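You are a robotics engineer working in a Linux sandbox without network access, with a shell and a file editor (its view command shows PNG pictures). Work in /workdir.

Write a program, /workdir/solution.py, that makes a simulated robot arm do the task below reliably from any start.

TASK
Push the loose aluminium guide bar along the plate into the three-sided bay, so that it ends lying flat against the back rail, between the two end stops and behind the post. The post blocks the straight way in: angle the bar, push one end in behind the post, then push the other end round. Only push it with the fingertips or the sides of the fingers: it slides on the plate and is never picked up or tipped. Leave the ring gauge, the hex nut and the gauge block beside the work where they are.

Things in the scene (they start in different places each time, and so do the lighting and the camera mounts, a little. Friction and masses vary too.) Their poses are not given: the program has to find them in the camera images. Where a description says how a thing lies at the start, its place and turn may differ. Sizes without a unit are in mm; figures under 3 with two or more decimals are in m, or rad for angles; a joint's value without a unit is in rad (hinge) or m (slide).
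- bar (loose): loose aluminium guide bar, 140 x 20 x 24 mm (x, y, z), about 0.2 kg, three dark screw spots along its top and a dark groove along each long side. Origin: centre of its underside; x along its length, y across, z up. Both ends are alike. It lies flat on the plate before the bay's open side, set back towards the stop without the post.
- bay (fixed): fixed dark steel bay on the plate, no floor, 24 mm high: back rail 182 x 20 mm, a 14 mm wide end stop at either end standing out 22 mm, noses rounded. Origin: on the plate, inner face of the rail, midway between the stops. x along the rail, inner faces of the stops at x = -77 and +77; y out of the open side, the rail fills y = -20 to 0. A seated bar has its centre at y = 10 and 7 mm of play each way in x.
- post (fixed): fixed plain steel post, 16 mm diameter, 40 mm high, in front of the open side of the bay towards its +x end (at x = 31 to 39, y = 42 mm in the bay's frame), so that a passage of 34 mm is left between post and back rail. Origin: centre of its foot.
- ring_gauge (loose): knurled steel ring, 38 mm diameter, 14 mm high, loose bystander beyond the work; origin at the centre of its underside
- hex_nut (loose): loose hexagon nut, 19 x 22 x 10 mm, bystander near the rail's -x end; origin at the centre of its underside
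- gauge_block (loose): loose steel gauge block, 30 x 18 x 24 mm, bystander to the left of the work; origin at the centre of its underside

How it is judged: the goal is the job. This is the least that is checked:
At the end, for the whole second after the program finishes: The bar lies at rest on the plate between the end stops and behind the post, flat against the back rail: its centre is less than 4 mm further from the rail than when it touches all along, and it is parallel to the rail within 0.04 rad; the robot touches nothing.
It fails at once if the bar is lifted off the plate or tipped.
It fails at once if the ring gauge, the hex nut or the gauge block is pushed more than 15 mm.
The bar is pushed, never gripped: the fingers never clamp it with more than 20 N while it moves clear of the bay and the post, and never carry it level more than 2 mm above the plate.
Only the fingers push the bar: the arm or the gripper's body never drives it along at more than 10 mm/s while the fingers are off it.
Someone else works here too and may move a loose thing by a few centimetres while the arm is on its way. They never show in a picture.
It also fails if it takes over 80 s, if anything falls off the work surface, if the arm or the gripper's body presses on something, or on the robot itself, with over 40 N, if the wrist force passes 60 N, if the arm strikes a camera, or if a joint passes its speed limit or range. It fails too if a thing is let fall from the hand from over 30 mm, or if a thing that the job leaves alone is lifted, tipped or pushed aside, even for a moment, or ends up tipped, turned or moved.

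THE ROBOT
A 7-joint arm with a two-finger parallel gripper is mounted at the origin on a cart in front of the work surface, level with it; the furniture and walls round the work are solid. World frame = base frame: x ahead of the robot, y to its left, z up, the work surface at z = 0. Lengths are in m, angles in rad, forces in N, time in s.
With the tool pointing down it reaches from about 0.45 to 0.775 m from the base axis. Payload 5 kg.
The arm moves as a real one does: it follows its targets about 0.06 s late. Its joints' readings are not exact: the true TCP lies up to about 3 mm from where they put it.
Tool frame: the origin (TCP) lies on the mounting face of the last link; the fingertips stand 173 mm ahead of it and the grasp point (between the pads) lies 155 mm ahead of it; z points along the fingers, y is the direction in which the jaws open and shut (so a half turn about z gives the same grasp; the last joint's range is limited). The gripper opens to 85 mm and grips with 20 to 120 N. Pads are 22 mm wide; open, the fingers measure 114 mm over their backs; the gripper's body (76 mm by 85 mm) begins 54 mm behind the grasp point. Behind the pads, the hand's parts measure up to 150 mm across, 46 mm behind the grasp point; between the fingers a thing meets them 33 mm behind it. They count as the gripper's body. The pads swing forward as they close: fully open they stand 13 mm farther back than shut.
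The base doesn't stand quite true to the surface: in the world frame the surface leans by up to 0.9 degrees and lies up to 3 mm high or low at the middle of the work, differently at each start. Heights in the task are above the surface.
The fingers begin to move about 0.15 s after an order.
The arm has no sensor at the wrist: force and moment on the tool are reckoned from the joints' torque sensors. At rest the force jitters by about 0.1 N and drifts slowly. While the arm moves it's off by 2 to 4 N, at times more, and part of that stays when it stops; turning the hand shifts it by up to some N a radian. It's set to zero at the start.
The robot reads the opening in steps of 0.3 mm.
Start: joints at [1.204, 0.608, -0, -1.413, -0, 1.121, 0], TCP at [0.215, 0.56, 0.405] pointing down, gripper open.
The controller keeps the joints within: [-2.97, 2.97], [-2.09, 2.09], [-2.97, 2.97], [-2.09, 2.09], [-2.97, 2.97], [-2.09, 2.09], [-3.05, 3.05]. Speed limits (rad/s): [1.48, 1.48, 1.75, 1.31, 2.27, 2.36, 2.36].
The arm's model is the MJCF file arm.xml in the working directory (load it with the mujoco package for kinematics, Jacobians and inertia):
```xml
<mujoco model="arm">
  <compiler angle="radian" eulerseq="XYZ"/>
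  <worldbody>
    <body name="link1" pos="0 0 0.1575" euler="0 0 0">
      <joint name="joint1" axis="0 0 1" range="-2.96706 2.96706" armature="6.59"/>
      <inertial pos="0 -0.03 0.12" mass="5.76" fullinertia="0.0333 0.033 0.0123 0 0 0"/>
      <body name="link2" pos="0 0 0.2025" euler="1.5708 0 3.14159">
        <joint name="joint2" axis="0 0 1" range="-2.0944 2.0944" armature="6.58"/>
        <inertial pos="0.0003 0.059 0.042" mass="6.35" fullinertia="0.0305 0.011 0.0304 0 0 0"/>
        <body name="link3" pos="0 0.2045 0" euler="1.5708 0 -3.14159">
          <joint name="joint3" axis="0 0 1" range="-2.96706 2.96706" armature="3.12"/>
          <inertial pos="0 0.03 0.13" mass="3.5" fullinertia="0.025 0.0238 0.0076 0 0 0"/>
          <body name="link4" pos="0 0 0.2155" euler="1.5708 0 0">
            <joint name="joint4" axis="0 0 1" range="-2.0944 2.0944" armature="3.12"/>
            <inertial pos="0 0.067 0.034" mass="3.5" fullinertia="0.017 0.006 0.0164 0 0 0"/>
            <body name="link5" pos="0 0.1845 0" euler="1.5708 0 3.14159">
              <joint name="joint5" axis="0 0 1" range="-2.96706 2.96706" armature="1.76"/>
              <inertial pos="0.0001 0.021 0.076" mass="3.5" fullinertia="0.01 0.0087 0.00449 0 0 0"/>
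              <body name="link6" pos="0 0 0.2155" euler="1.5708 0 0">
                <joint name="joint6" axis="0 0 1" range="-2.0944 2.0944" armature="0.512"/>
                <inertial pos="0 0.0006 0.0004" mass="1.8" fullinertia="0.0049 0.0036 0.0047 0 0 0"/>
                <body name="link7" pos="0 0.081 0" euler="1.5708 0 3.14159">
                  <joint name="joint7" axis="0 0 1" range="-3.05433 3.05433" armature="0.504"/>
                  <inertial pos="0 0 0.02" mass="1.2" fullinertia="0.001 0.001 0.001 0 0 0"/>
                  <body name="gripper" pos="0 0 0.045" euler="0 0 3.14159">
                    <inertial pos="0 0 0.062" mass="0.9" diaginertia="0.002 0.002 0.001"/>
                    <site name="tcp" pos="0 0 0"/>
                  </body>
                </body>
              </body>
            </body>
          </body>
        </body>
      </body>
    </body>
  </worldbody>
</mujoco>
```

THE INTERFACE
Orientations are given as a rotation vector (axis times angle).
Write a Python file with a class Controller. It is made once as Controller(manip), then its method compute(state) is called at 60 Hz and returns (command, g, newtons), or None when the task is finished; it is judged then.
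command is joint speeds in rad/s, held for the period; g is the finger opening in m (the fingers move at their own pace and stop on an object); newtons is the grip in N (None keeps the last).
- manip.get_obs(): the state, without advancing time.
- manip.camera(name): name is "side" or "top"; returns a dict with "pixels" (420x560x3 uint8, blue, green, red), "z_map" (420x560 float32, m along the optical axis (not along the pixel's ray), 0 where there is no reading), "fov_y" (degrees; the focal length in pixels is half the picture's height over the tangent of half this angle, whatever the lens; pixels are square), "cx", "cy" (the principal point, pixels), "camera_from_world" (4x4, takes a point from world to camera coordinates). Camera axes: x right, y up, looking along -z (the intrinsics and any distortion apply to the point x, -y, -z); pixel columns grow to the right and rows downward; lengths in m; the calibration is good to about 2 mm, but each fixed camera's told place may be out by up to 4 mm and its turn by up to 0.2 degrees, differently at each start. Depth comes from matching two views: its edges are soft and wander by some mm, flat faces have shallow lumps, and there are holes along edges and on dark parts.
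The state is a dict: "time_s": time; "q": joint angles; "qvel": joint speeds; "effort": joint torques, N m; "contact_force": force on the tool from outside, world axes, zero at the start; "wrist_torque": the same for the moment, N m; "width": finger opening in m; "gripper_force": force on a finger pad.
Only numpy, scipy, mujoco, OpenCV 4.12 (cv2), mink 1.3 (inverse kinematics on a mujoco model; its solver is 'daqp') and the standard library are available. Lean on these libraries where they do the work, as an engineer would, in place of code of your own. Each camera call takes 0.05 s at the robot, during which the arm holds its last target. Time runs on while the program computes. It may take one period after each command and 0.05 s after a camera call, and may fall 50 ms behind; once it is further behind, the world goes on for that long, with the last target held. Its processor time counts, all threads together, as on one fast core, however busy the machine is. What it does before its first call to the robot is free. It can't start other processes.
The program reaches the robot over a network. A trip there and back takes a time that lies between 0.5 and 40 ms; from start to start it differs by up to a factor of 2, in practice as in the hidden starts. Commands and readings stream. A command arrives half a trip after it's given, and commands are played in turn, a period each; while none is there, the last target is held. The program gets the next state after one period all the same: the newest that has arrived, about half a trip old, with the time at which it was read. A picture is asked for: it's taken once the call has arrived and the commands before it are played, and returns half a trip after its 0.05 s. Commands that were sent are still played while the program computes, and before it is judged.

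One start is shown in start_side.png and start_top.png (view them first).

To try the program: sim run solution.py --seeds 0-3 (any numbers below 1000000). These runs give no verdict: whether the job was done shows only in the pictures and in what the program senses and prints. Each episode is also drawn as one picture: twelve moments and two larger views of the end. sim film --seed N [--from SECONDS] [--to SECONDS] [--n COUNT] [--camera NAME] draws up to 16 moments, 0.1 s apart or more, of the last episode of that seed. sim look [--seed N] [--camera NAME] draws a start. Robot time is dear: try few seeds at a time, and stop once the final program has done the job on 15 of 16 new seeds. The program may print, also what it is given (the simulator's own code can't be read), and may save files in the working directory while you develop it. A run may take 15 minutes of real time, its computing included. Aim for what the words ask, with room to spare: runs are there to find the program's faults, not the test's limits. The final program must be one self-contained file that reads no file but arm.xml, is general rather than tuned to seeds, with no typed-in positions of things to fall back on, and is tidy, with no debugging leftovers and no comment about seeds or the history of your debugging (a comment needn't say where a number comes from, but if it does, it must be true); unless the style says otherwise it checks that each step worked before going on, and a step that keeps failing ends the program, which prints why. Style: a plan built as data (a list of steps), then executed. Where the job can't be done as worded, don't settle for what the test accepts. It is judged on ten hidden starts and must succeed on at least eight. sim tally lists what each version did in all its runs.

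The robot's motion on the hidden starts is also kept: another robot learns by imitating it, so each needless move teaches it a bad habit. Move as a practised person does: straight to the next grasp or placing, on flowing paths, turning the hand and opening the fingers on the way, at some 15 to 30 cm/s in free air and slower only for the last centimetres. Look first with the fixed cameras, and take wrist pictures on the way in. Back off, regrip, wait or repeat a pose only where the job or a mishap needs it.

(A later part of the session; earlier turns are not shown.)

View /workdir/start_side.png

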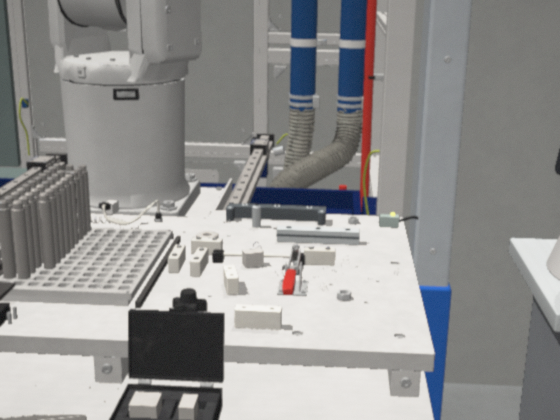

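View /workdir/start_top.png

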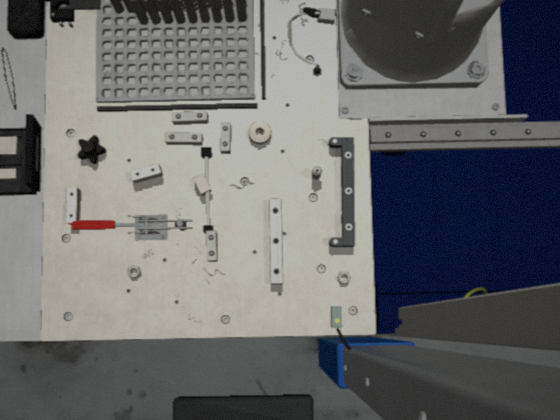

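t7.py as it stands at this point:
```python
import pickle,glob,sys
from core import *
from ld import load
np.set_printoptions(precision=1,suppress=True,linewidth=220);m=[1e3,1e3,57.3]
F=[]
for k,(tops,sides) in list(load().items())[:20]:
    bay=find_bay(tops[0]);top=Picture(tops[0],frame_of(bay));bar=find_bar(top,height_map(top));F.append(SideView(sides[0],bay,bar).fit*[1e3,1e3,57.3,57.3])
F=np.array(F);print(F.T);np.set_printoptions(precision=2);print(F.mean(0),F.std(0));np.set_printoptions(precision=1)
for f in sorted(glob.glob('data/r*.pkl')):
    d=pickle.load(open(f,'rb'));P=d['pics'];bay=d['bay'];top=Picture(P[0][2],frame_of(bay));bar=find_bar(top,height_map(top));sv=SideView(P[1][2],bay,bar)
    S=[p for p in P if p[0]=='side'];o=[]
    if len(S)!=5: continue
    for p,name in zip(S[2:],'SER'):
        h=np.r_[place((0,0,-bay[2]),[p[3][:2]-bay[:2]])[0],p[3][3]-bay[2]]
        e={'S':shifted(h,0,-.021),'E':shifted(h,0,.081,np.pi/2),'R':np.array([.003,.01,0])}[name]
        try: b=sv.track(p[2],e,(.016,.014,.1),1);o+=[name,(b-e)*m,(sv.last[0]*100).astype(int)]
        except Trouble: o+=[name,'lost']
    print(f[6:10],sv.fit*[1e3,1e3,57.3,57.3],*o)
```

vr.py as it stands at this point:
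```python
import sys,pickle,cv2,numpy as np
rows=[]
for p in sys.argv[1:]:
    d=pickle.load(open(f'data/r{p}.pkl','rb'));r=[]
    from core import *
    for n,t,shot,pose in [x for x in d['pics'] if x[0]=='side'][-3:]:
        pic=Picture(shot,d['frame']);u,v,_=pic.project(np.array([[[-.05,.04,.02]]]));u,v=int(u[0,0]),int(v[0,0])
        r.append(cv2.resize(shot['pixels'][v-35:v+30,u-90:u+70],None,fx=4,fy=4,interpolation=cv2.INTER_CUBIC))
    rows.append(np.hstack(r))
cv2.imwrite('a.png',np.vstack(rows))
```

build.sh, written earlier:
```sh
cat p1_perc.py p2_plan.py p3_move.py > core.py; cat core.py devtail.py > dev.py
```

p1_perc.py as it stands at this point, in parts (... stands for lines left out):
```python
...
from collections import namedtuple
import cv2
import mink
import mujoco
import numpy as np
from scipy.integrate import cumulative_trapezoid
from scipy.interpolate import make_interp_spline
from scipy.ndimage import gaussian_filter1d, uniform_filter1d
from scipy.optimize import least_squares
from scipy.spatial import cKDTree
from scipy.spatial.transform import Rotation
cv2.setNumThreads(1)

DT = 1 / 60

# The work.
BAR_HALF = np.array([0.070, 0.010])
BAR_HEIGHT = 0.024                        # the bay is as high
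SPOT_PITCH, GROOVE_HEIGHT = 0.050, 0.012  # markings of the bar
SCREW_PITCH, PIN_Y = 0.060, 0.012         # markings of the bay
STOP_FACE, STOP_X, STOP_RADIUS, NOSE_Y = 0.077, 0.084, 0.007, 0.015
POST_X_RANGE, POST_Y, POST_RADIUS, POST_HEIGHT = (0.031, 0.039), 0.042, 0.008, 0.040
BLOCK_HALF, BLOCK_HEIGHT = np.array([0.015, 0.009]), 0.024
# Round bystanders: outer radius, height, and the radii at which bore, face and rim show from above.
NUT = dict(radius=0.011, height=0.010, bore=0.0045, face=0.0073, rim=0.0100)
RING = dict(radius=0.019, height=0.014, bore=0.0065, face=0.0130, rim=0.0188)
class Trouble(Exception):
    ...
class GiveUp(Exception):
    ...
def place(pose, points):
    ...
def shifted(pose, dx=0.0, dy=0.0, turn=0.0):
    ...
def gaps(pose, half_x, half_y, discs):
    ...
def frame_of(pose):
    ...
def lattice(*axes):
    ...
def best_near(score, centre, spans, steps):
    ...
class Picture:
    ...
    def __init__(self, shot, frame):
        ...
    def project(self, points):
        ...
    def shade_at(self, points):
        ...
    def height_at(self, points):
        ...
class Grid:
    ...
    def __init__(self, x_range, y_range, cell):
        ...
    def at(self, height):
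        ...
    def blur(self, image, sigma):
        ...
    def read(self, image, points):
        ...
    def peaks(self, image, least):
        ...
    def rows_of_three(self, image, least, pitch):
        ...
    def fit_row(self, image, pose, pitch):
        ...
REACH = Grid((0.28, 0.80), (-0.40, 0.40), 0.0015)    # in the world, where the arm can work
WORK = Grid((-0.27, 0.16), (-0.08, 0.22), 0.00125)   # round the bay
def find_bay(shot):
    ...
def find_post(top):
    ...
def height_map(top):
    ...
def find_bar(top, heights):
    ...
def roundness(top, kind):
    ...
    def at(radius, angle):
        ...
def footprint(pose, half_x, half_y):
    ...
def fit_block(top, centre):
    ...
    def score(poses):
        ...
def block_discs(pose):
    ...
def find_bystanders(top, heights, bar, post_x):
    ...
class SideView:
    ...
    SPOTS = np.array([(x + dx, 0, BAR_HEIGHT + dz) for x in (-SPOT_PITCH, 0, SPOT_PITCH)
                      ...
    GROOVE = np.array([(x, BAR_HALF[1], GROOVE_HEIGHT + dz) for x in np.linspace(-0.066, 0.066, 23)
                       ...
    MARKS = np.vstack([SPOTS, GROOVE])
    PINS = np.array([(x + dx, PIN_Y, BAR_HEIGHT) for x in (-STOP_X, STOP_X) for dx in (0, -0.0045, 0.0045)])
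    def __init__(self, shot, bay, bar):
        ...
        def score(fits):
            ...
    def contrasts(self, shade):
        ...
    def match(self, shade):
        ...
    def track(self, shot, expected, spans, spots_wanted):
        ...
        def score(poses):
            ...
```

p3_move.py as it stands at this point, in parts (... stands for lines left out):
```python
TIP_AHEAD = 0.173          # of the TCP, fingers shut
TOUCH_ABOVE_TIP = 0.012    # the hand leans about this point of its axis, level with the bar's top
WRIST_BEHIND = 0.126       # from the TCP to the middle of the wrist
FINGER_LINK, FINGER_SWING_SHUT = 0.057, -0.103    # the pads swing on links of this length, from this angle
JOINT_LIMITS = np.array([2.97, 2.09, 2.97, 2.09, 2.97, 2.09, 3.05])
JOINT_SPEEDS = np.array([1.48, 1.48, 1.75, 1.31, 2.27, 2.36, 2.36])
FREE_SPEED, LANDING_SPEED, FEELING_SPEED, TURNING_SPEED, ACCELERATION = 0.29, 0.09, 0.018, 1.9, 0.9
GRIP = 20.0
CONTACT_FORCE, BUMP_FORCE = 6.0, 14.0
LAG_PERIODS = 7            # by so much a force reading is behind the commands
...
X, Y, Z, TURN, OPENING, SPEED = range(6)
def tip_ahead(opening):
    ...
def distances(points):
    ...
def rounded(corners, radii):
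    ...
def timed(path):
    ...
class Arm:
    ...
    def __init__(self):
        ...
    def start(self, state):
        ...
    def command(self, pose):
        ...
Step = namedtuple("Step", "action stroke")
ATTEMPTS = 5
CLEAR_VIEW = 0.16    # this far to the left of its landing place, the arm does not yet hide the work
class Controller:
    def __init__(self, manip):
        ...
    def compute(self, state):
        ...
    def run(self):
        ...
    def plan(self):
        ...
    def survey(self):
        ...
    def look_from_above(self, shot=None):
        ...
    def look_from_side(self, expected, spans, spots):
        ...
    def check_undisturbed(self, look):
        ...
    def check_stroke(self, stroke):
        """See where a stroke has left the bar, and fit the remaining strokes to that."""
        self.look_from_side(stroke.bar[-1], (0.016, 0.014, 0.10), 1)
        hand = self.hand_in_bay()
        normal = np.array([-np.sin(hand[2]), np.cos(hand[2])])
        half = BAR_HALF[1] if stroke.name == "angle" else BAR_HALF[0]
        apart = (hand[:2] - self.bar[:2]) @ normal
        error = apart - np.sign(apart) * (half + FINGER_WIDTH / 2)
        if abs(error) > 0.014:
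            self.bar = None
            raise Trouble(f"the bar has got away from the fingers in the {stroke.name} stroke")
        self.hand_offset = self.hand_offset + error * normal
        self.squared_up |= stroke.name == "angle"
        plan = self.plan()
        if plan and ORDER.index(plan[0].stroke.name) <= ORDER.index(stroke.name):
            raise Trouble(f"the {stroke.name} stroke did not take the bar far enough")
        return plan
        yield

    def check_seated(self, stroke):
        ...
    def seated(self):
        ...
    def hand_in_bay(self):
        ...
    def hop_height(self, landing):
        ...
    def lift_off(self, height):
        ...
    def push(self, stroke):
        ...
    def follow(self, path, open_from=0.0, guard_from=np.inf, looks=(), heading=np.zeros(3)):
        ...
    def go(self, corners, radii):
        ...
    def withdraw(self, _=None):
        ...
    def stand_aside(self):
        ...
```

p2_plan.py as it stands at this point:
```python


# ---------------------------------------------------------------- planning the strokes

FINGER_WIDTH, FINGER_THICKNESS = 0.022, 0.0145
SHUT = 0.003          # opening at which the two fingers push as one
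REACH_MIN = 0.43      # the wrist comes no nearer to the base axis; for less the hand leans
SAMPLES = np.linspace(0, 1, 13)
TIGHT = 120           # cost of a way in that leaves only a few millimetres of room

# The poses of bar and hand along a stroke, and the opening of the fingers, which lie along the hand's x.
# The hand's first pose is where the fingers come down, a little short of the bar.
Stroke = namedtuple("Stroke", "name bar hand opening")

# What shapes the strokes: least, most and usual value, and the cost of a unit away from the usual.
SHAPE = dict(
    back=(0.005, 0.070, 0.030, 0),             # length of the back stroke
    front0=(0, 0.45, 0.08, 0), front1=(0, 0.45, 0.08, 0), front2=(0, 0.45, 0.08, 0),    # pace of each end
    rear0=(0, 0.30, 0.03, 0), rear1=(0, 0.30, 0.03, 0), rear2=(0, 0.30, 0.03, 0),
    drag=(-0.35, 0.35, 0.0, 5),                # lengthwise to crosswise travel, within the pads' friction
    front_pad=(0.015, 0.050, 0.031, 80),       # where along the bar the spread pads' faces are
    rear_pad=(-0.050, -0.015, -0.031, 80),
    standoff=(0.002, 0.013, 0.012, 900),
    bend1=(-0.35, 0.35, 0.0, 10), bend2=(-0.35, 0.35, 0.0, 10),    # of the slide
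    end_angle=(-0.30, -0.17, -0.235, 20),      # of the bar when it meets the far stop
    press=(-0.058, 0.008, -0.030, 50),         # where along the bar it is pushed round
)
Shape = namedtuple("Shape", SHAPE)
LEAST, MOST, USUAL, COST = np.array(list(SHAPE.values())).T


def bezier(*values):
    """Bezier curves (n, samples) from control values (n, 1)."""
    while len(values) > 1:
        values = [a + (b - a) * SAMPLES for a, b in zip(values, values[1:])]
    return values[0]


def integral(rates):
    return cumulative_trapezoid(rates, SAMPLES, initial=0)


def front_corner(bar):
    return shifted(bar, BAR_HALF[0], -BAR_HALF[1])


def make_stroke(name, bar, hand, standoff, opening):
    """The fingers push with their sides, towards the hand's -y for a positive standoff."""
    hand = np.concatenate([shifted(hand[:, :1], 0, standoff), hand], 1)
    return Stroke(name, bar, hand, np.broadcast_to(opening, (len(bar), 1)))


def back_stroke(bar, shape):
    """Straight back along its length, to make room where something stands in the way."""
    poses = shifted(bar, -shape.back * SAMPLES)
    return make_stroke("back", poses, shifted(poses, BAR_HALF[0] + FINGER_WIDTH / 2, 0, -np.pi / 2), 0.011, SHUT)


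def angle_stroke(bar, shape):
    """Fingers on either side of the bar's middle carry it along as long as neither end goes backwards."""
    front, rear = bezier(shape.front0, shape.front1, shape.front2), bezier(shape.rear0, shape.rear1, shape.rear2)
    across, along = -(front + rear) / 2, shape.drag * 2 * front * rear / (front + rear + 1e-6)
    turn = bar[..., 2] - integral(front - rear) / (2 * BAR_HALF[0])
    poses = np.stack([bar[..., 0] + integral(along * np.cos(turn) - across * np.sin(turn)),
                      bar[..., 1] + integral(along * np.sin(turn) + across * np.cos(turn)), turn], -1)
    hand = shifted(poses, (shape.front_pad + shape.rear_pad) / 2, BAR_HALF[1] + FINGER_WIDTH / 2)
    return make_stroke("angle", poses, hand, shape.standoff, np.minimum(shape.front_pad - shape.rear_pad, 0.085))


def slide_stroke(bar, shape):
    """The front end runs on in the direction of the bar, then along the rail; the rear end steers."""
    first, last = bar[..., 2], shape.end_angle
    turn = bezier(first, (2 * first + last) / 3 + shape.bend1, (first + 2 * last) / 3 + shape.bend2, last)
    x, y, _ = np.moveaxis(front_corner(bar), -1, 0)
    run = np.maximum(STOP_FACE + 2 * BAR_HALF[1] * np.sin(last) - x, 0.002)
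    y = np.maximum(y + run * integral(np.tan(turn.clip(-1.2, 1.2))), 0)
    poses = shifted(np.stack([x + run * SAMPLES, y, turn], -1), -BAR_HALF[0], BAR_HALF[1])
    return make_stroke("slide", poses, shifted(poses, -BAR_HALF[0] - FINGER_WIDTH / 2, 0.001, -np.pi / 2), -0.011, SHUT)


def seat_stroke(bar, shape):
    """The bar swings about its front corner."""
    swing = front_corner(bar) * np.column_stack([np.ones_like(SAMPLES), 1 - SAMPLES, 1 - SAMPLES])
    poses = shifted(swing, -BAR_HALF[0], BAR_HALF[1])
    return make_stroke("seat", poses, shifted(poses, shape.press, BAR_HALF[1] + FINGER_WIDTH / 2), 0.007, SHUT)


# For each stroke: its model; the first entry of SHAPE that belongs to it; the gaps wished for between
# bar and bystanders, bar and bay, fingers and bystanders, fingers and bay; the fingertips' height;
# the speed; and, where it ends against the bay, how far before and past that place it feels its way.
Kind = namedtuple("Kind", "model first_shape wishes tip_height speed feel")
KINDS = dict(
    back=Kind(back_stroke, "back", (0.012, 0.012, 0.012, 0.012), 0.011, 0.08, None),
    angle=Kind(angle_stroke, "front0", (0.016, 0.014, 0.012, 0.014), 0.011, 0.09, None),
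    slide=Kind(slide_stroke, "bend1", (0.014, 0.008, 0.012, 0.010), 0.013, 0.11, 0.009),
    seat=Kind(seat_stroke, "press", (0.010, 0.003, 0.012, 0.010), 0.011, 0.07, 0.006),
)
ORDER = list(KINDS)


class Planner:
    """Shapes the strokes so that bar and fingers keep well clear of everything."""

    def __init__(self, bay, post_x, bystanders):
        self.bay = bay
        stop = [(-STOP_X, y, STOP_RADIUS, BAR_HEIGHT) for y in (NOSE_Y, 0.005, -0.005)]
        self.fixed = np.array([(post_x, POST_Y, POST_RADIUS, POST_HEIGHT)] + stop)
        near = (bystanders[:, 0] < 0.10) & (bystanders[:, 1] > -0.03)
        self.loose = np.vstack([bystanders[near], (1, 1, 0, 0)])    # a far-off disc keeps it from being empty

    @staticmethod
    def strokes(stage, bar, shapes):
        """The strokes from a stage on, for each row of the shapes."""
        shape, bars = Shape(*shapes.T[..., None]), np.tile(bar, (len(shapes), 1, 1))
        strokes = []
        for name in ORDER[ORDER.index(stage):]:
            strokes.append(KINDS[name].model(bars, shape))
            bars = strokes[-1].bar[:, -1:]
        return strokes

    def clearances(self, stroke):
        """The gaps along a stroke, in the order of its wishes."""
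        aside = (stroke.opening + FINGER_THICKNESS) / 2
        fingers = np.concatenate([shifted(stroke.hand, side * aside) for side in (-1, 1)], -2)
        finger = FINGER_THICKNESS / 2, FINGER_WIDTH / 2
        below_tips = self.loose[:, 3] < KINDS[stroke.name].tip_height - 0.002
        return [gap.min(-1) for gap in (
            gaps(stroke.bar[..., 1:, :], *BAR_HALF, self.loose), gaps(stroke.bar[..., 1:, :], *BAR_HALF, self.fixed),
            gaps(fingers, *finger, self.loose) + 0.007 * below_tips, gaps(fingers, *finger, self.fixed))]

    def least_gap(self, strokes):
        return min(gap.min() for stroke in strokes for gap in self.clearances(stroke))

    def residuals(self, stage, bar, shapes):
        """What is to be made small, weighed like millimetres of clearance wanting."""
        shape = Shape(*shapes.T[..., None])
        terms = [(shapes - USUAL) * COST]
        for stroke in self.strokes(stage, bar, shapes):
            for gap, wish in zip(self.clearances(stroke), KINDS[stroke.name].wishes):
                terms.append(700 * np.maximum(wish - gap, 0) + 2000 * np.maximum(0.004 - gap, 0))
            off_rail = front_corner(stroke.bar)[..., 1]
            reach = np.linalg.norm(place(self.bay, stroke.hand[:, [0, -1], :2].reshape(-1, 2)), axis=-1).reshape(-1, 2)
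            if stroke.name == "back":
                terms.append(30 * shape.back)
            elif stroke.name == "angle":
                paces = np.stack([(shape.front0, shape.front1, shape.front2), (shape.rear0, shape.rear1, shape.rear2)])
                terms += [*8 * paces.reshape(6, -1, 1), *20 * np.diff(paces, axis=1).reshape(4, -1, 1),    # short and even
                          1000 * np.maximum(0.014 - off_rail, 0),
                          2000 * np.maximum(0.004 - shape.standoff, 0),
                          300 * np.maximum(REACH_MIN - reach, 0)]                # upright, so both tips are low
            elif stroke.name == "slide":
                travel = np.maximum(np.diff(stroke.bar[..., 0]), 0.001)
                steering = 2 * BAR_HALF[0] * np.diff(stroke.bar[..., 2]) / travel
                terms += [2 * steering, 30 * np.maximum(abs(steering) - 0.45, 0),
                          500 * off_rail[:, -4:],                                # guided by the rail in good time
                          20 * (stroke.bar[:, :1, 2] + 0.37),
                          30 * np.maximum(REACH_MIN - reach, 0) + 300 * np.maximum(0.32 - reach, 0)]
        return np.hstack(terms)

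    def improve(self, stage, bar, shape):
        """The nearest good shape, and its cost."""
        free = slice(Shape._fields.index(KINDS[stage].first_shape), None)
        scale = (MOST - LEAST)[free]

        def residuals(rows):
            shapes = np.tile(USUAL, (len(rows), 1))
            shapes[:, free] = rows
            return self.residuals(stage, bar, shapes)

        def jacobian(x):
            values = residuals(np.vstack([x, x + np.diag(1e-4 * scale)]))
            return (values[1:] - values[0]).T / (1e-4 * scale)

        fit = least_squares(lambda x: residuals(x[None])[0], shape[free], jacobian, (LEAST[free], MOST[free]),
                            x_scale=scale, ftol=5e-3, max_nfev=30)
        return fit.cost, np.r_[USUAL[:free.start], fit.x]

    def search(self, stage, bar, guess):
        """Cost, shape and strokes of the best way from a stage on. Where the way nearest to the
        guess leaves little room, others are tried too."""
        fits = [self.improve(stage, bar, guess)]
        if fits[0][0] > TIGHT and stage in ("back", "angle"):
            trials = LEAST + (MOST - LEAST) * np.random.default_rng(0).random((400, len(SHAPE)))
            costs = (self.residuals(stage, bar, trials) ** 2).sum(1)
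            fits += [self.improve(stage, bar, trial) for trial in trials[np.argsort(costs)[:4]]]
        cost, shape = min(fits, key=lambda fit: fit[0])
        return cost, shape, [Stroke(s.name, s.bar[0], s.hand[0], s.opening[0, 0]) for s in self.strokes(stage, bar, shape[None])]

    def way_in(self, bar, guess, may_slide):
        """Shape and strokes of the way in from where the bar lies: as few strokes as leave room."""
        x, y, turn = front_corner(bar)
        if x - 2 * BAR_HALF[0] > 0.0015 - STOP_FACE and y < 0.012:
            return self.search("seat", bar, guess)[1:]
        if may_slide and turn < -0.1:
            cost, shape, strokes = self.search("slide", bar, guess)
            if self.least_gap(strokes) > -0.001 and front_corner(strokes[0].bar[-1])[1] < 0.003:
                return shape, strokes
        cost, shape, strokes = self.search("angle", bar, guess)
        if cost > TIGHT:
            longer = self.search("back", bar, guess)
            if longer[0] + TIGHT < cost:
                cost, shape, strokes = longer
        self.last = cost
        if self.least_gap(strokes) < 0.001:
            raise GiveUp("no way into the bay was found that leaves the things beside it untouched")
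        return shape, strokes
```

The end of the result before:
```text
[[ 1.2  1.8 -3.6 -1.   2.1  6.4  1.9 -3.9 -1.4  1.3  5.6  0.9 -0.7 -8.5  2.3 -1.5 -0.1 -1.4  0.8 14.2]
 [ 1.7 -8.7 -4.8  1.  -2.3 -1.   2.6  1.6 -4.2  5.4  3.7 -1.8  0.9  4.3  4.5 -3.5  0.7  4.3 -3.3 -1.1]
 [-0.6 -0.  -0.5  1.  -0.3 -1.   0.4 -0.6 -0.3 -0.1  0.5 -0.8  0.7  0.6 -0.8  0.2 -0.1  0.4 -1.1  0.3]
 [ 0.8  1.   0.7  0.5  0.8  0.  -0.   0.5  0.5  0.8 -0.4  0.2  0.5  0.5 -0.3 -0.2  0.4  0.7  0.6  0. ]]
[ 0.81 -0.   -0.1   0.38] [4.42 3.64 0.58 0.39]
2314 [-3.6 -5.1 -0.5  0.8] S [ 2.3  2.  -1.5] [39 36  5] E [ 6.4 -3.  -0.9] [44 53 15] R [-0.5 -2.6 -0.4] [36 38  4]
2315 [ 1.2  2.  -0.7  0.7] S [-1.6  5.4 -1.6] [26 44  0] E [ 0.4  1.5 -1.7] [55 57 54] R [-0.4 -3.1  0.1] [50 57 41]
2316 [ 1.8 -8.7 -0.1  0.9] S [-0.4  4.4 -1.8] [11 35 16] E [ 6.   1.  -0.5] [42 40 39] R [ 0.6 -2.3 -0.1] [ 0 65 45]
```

```bash
cd /workdir; sed -i 's/SPOT_PITCH, GROOVE_HEIGHT = 0.050, 0.012/SPOT_PITCH, GROOVE_HEIGHT = 0.050, 0.013/' p1_perc.py; sh build.sh; python t7.py
```

```text
[[ 1.2  1.8 -3.6 -1.   2.1  6.4  1.9 -3.8 -1.6  1.3  5.6  0.9 -0.7 -8.5  2.4 -1.5 -0.1 -1.4  0.9 14.3]
 [ 1.9 -8.5 -4.6  1.2 -2.2 -1.   2.8  1.8 -4.1  5.4  4.  -1.6  1.1  4.   4.5 -3.5  0.7  4.5 -3.5 -1.3]
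 [-0.6 -0.  -0.4  0.9 -0.3 -0.8  0.4 -0.7 -0.2 -0.1  0.6 -0.8  0.6  0.6 -0.8  0.1 -0.   0.3 -1.   0.3]
 [ 0.4  0.5  0.2 -0.1  0.3 -0.1 -0.5  0.   0.4  0.4 -0.8 -0.3  0.1  0.2 -0.7 -0.6 -0.   0.1  0.3 -0.2]]
[ 0.82  0.06 -0.1  -0.02] [4.43 3.63 0.55 0.38]
2314 [-3.6 -4.7 -0.4  0.3] S [ 2.5  3.6 -0.6] [40 31  8] E [ 5.9 -0.4 -0.4] [38 45  4] R [-1.1  0.5 -0.4] [35 37  1]
2315 [ 1.2  2.2 -0.6  0.3] S [-1.3  6.5 -0.8] [27 45  0] E [ 0.5  3.6 -1.3] [55 56 50] R [-0.1 -0.5  0.3] [47 54 41]
2316 [ 1.8 -8.6 -0.1  0.4] S [-0.8  5.3 -1.9] [ 0 40 14] E [ 5.5  2.9 -0.3] [36 39 29] R [ 0.4  0.  -0.7] [ 0 57 45]
```

```bash
cd /workdir; python - <<'E'
s=open('p3_move.py').read()
s=s.replace("""        self.squared_up |= stroke.name == "angle"
""","""        if stroke.name == "angle":
            self.squared_up = True
            if abs(self.bar[2] - hand[2]) < 0.05:    # against both fingers, so they know its turn best
                self.bar[2] = hand[2]
""")
open('p3_move.py','w').write(s)
E
sed -i 's/^SHUT = 0.003 /SHUT = 0.001 /' p2_plan.py; sh build.sh; OMP_NUM_THREADS=1 python t6.py | grep -E 's13|s17|s28|s31|s15'; sim run dev.py --seeds 12,15,28,31,13
```

```text
s13 52 1018 1 392 [ 36  75  71  64   0   6  11  10  50 -15  12  -5   2 -10 -13] goal [-147.4   85.6  -33.7] [[30, 79, 25, 48], [15, 19, 16, 36], [4, 5, 1, 2], [9, 7, 12, 11]]
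s15 39 488 1 48 [ 36  66  70  74  12   0   0  20  15 -15  11  -4  -3 -13 -30] goal [-120.9   63.4  -17.4] [[22, 73, 15, 60], [14, 18, 6, 42], [14, 5, 13, 9], [50, 5, 74, 31]]
s17 45 879 0 5752 [ 43  61  71  80   0   2   6  -1  42 -26  11 -18  10 -10  -2] goal [-132.1   85.9  -36.4] [[40, 59, 36, 33], [6, 14, 8, 38], [-5, 5, -5, 0], [-2, 7, 2, 1]]
s28 45 1059 1 202 [ 30  67  65  62  11  11  10  -4  31 -31   8  -6  -2 -15 -30] goal [-74.2  72.9 -27.7] [[13, 30, 5, 54], [9, 2, 4, 16], [48, 3, 67, 27]]
s31 43 475 1 26 [ 37  79  78  78  16  18  18  -1  31 -31  12   0  -2 -12  -4] goal [-138.9   69.5  -21.9] [[34, 86, 29, 63], [16, 13, 24, 41], [12, 6, 11, 6], [15, 6, 10, 7]]
seed 12: ran (11.87 s, 0.07 s of it while the program computed)
  peaks (forces smoothed over 0.04 s; joint_speed as a share of its limit): {'wrist_N': 7.38, 'joint_speed': 0.89}
  printed:
    0.0 top  [-95.6 115.9 -17.1] low [[-140.0, 52.0]]
        plan ['angle', 'slide', 'seat'] [[16, 30, 36, 50], [14, 4, 11, 9], [58, 5, 86, 29]]
    2.1 top  [-95.6 116.  -17. ] low [[-139.0, 52.0]]
    2.9 side [-95.2 115.7 -17.1] expected [-95.6 115.9 -17.1] spots [59.2 49.8 47.2] groove 1.00 offset [0.9 0. ]
    4.0 side [-100.2   80.   -25.5] expected [-100.5   74.8  -24.7] spots [48.5 41.   9.3] groove 0.78 offset [0.9 0. ]
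        plan ['slide', 'seat'] [[20, 4, 16, 11], [58, 4, 86, 29]]
    7.5 contact 10.5 mm before the end
    7.5 side [  7.1  26.  -13.1] expected [  6.6  26.3 -13.7] spots [54.  57.  45.8] groove 0.91 offset [-1.1 -4.5]
        plan ['seat'] [[59, 4, 86, 29]]
    9.8 contact 7.5 mm before the end
    10.5 side [ 4.3 10.1  0.1] expected [ 3. 10.  0.] spots [52.4 55.4 25.3] groove 0.91 offset [-3.1 -4. ]
    done: the bar lies against the rail
    pid 2479 cpu>30ms [(0.0, 351), (2.1, 74), (2.9, 35), (4.0, 111), (7.5, 49)]
seed 15: ran (14.99 s, 0.3 s of it while the program computed)
  peaks (forces smoothed over 0.04 s; joint_speed as a share of its limit): {'wrist_N': 8.72, 'joint_speed': 0.87}
  printed:
    0.0 top  [-85.8 106.1   9.5] low [[-127.0, 29.0], [119.0, 74.0]]
        plan ['back', 'angle', 'slide', 'seat'] [[22, 73, 15, 60], [14, 18, 6, 42], [14, 5, 13, 9], [50, 5, 74, 31]]
    2.5 top  [-85.8 106.1   9.5] low [[-127.0, 29.0], [119.0, 74.0]]
    3.3 side [-86.2 105.9   8.7] expected [-85.8 106.1   9.5] spots [59.3 54.5 49.9] groove 0.61 offset [-0.8  0. ]
    4.4 side [-122.1  101.1    8.4] expected [-121.5  100.1    9.5] spots [54.7 61.3 39.2] groove 0.83 offset [-0.8  0. ]
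        plan ['angle', 'slide', 'seat'] [[14, 18, 9, 42], [14, 5, 13, 9], [50, 5, 74, 31]]
    6.8 side [-119.6   66.6  -14.3] expected [-121.    63.8  -17.8] spots [30.7 11.7 35.1] groove 0.74 offset [-0.4  0.1]
        plan ['slide', 'seat'] [[21, 4, 24, 11], [49, 5, 74, 31]]
    10.5 contact 7.4 mm before the end
    10.5 side [  8.4  24.7 -12.6] expected [  6.6  26.2 -13.6] spots [51.6 53.  31.2] groove 0.87 offset [-1.3 -2.8]
        plan ['seat'] [[52, 6, 76, 29]]
    13.0 contact 5.7 mm before the end
    13.6 side [ 4.  10.5 -0.8] expected [ 4.5 10.   0. ] spots [56.6 53.  38.2] groove 0.87 offset [-1.8 -2.7]
    done: the bar lies against the rail
    pid 2478 cpu>30ms [(0.0, 918), (2.5, 86), (3.3, 47), (4.4, 97), (6.8, 106), (10.5, 55), (13.6, 38)]
seed 28: ran (14.87 s, 1.39 s of it while the program computed)
  peaks (forces smoothed over 0.04 s; joint_speed as a share of its limit): {'wrist_N': 10.99, 'joint_speed': 0.89}
  printed:
    0.0 top  [-61.9 108.3  -5.9] low [[-120.0, 59.0], [134.0, 129.0]]
        plan ['angle', 'slide', 'seat'] [[13, 30, 5, 54], [9, 2, 4, 16], [48, 3, 67, 27]]
    2.9 top  [-61.9 108.3  -5.9] low [[-120.0, 59.0], [134.0, 129.0]]
    3.7 side [-61.7 108.4  -5.3] expected [-61.9 108.3  -5.9] spots [12.1 45.9 49.4] groove 1.00 offset [-0.3  0. ]
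    5.1 side [-72.5  80.1 -27.3] expected [-74.2  72.9 -27.8] spots [38.5  5.5 15.3] groove 0.65 offset [-0.3  0. ]
        plan ['angle', 'slide', 'seat'] [[14, 32, 34, 56], [9, 2, 4, 17], [48, 3, 67, 27]]
    5.1 s: the angle stroke did not take the bar far enough
        plan ['angle', 'slide', 'seat'] [[14, 32, 34, 56], [9, 2, 4, 17], [48, 3, 67, 27]]
    7.0 side [-76.6  74.2 -28.8] expected [-76.6  75.4 -28.7] spots [37.2 20.9  7.8] groove 0.74 offset [-3.7 -6.3]
        plan ['slide', 'seat'] [[9, 1, 4, 17], [48, 3, 67, 27]]
    10.3 contact 7.7 mm before the end
    10.3 side [  7.5  30.3 -15.8] expected [  7.   28.9 -16. ] spots [53.8 48.2 46.4] groove 0.87 offset [-3.2 -5.4]
        plan ['seat'] [[48, 1, 68, 27]]
    12.8 contact 6.9 mm before the end
    13.5 side [ 3.  11.5 -0.1] expected [ 2.1 10.   0. ] spots [51.6 50.9 38.3] groove 0.91 offset [-2.1 -5.7]
    done: the bar lies against the rail
    pid 2480 cpu>30ms [(0.0, 1819), (2.9, 97), (3.7, 32), (5.1, 2779), (7.0, 73), (10.3, 62), (13.5, 40)]
seed 31: ran (15.45 s, 0.37 s of it while the program computed)
  peaks (forces smoothed over 0.04 s; joint_speed as a share of its limit): {'wrist_N': 11.2, 'joint_speed': 0.89}
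  printed:
    0.0 top  [-93.3 118.2   2.9] low [[-132.0, -44.0], [124.0, 130.0]]
        plan ['back', 'angle', 'slide', 'seat'] [[34, 86, 29, 63], [16, 13, 24, 41], [12, 6, 11, 6], [15, 6, 10, 7]]
    2.7 top  [-93.3 118.2   2.9] low [[-132.0, -44.0], [124.0, 130.0]]
    3.5 side [-92.9 118.3   2.9] expected [-93.3 118.2   2.9] spots [44.7 26.4 15.3] groove 1.00 offset [-4.2  0. ]
    4.6 side [-127.3  117.5    2.1] expected [-130.7  116.3    2.9] spots [13.8 20.3 24.6] groove 1.00 offset [-4.2  0. ]
        plan ['angle', 'slide', 'seat'] [[15, 13, 21, 42], [12, 6, 10, 6], [15, 6, 10, 7]]
    7.1 side [-142.4   72.7  -22.3] expected [-142.3   70.2  -21.7] spots [22.5 37.2  0. ] groove 0.74 offset [-7.7 -0.2]
        plan ['slide', 'seat'] [[12, 6, 10, 7], [15, 6, 10, 7]]
    11.0 contact 7.8 mm before the end
    11.0 side [  8.1  24.9 -11.8] expected [  6.4  24.2 -11.9] spots [47.5 46.6 31.2] groove 0.65 offset [-8.5 -2.3]
        plan ['seat'] [[14, 5, 10, 7]]
    13.4 contact 6.3 mm before the end
    14.1 side [ 3.9 10.6 -0.4] expected [ 4.5 10.   0. ] spots [66.9 52.4 13.9] groove 0.87 offset [-8.8 -2.2]
    done: the bar lies against the rail
    pid 2483 cpu>30ms [(0.0, 1033), (2.7, 91), (3.5, 39), (4.6, 104), (7.1, 57), (11.0, 76)]
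seed 13: ran (10.89 s, 1.19 s of it while the program computed)
  peaks (forces smoothed over 0.04 s; joint_speed as a share of its limit): {'wrist_N': 7.46, 'joint_speed': 0.79}
  printed:
    0.0 top  [-99.7 116.4  -7.6] low [[-147.0, 39.0], [159.0, 127.0]]
        plan ['back', 'angle', 'slide', 'seat'] [[30, 79, 25, 48], [15, 19, 16, 36], [4, 5, 1, 2], [9, 7, 12, 11]]
    2.9 top  [-99.7 116.4  -7.5] low [[-147.0, 39.0], [159.0, 127.0]]
    3.6 side [-100.2  116.4   -7.1] expected [-99.7 116.4  -7.6] spots [62.3 49.7 39.7] groove 1.00 offset [-1.9  0. ]
    4.8 side [-133.1  122.5   -7.9] expected [-135.2  121.1   -7.6] spots [53.6 24.1 36.3] groove 1.00 offset [-1.9  0. ]
        plan ['angle', 'slide', 'seat'] [[13, 18, 14, 35], [4, 4, 1, 2], [9, 7, 12, 11]]
    7.6 side None expected [-145.8   85.3  -34.2] spots [0.  0.  6.9] groove 0.74 offset [-3.8  0.3]
    7.6 s: the bar is not where it was expected
    9.3 top  [-145.6   87.3  -35. ] low [[-147.0, 39.0], [159.0, 127.0]]
    stopped: no way into the bay was found that leaves the things beside it untouched
    pid 2510 cpu>30ms [(0.0, 1630), (2.9, 91), (3.6, 42), (4.8, 1204), (7.6, 52), (9.3, 1153)]
seed 12 drawn, picture: /workdir/pics/film_31_12.png
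seed 13 drawn, picture: /workdir/pics/film_31_13.png
seed 15 drawn, picture: /workdir/pics/film_31_15.png
seed 28 drawn, picture: /workdir/pics/film_31_28.png
seed 31 drawn, picture: /workdir/pics/film_31_31.png
5 run
```

```bash
cd /workdir; python vr.py 2478 2480 2483 2510 2479; python - <<'E'
import pickle,numpy as np
np.set_printoptions(precision=2,suppress=True,linewidth=200)
L=pickle.load(open('data/r2479.pkl','rb'))['log'];Q=np.array([l['qc'] for l in L]);v=np.diff(Q[:,6])*60;t=np.array([l['time_s'] for l in L])[1:]
print(v[(t>4.1)&(t<6)]);print(v[(t>7.5)&(t<9.2)])
E
```

View /workdir/a.png

View /workdir/pics/film_31_31.png

```text
[ 0.02  0.04  0.07  0.1   0.13  0.16  0.2   0.27  0.3   0.32  0.33  0.36  0.39  0.42  0.46  0.48  0.48  0.46  0.44  0.51  0.65  0.75  0.86  0.97  1.09  1.23  1.39  1.58  1.78  1.96  2.09  2.12  2.12
  2.12  2.12  2.12  2.12  2.12  2.12  2.12  2.12  2.12  2.12  2.12  2.12  2.12  2.09  2.04  2.04  2.03  2.03  2.03  2.02  2.02  2.02  2.01  2.01  2.01  2.01  2.01  2.01  2.01  2.    2.01  2.01  2.01
  2.02  2.02  1.98  1.89  1.75  1.56  1.33  1.12  0.93  0.76  0.61  0.47  0.34  0.21  0.06 -0.09 -0.16 -0.17 -0.16 -0.16 -0.16 -0.16 -0.16 -0.17 -0.17 -0.18 -0.19 -0.2  -0.2  -0.2  -0.19 -0.17 -0.17
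 -0.18 -0.19 -0.01  0.09  0.09  0.09  0.09  0.08  0.01 -0.1  -0.1  -0.11 -0.11 -0.11 -0.2 ]
[-0.01 -0.02 -0.04 -0.06 -0.08 -0.09 -0.08 -0.    0.09  0.16  0.22  0.28  0.33  0.38  0.4   0.41  0.39  0.37  0.31  0.05 -0.18 -0.37 -0.57 -0.75 -0.96 -1.16 -1.35 -1.5  -1.6  -1.67 -1.69 -1.71 -1.73
 -1.74 -1.75 -1.76 -1.76 -1.77 -1.77 -1.77 -1.77 -1.77 -1.78 -1.78 -1.78 -1.78 -1.78 -1.78 -1.78 -1.78 -1.78 -1.78 -1.78 -1.78 -1.78 -1.78 -1.78 -1.78 -1.77 -1.77 -1.77 -1.77 -1.78 -1.78 -1.78 -1.79
 -1.8  -1.77 -1.7  -1.59 -1.44 -1.27 -1.1  -0.92 -0.76 -0.57 -0.35 -0.18 -0.16 -0.17 -0.17 -0.17 -0.17 -0.17 -0.17 -0.17 -0.18 -0.19 -0.19 -0.2  -0.21 -0.22 -0.22 -0.2  -0.2  -0.21 -0.63 -0.86 -0.85
 -0.86]
```

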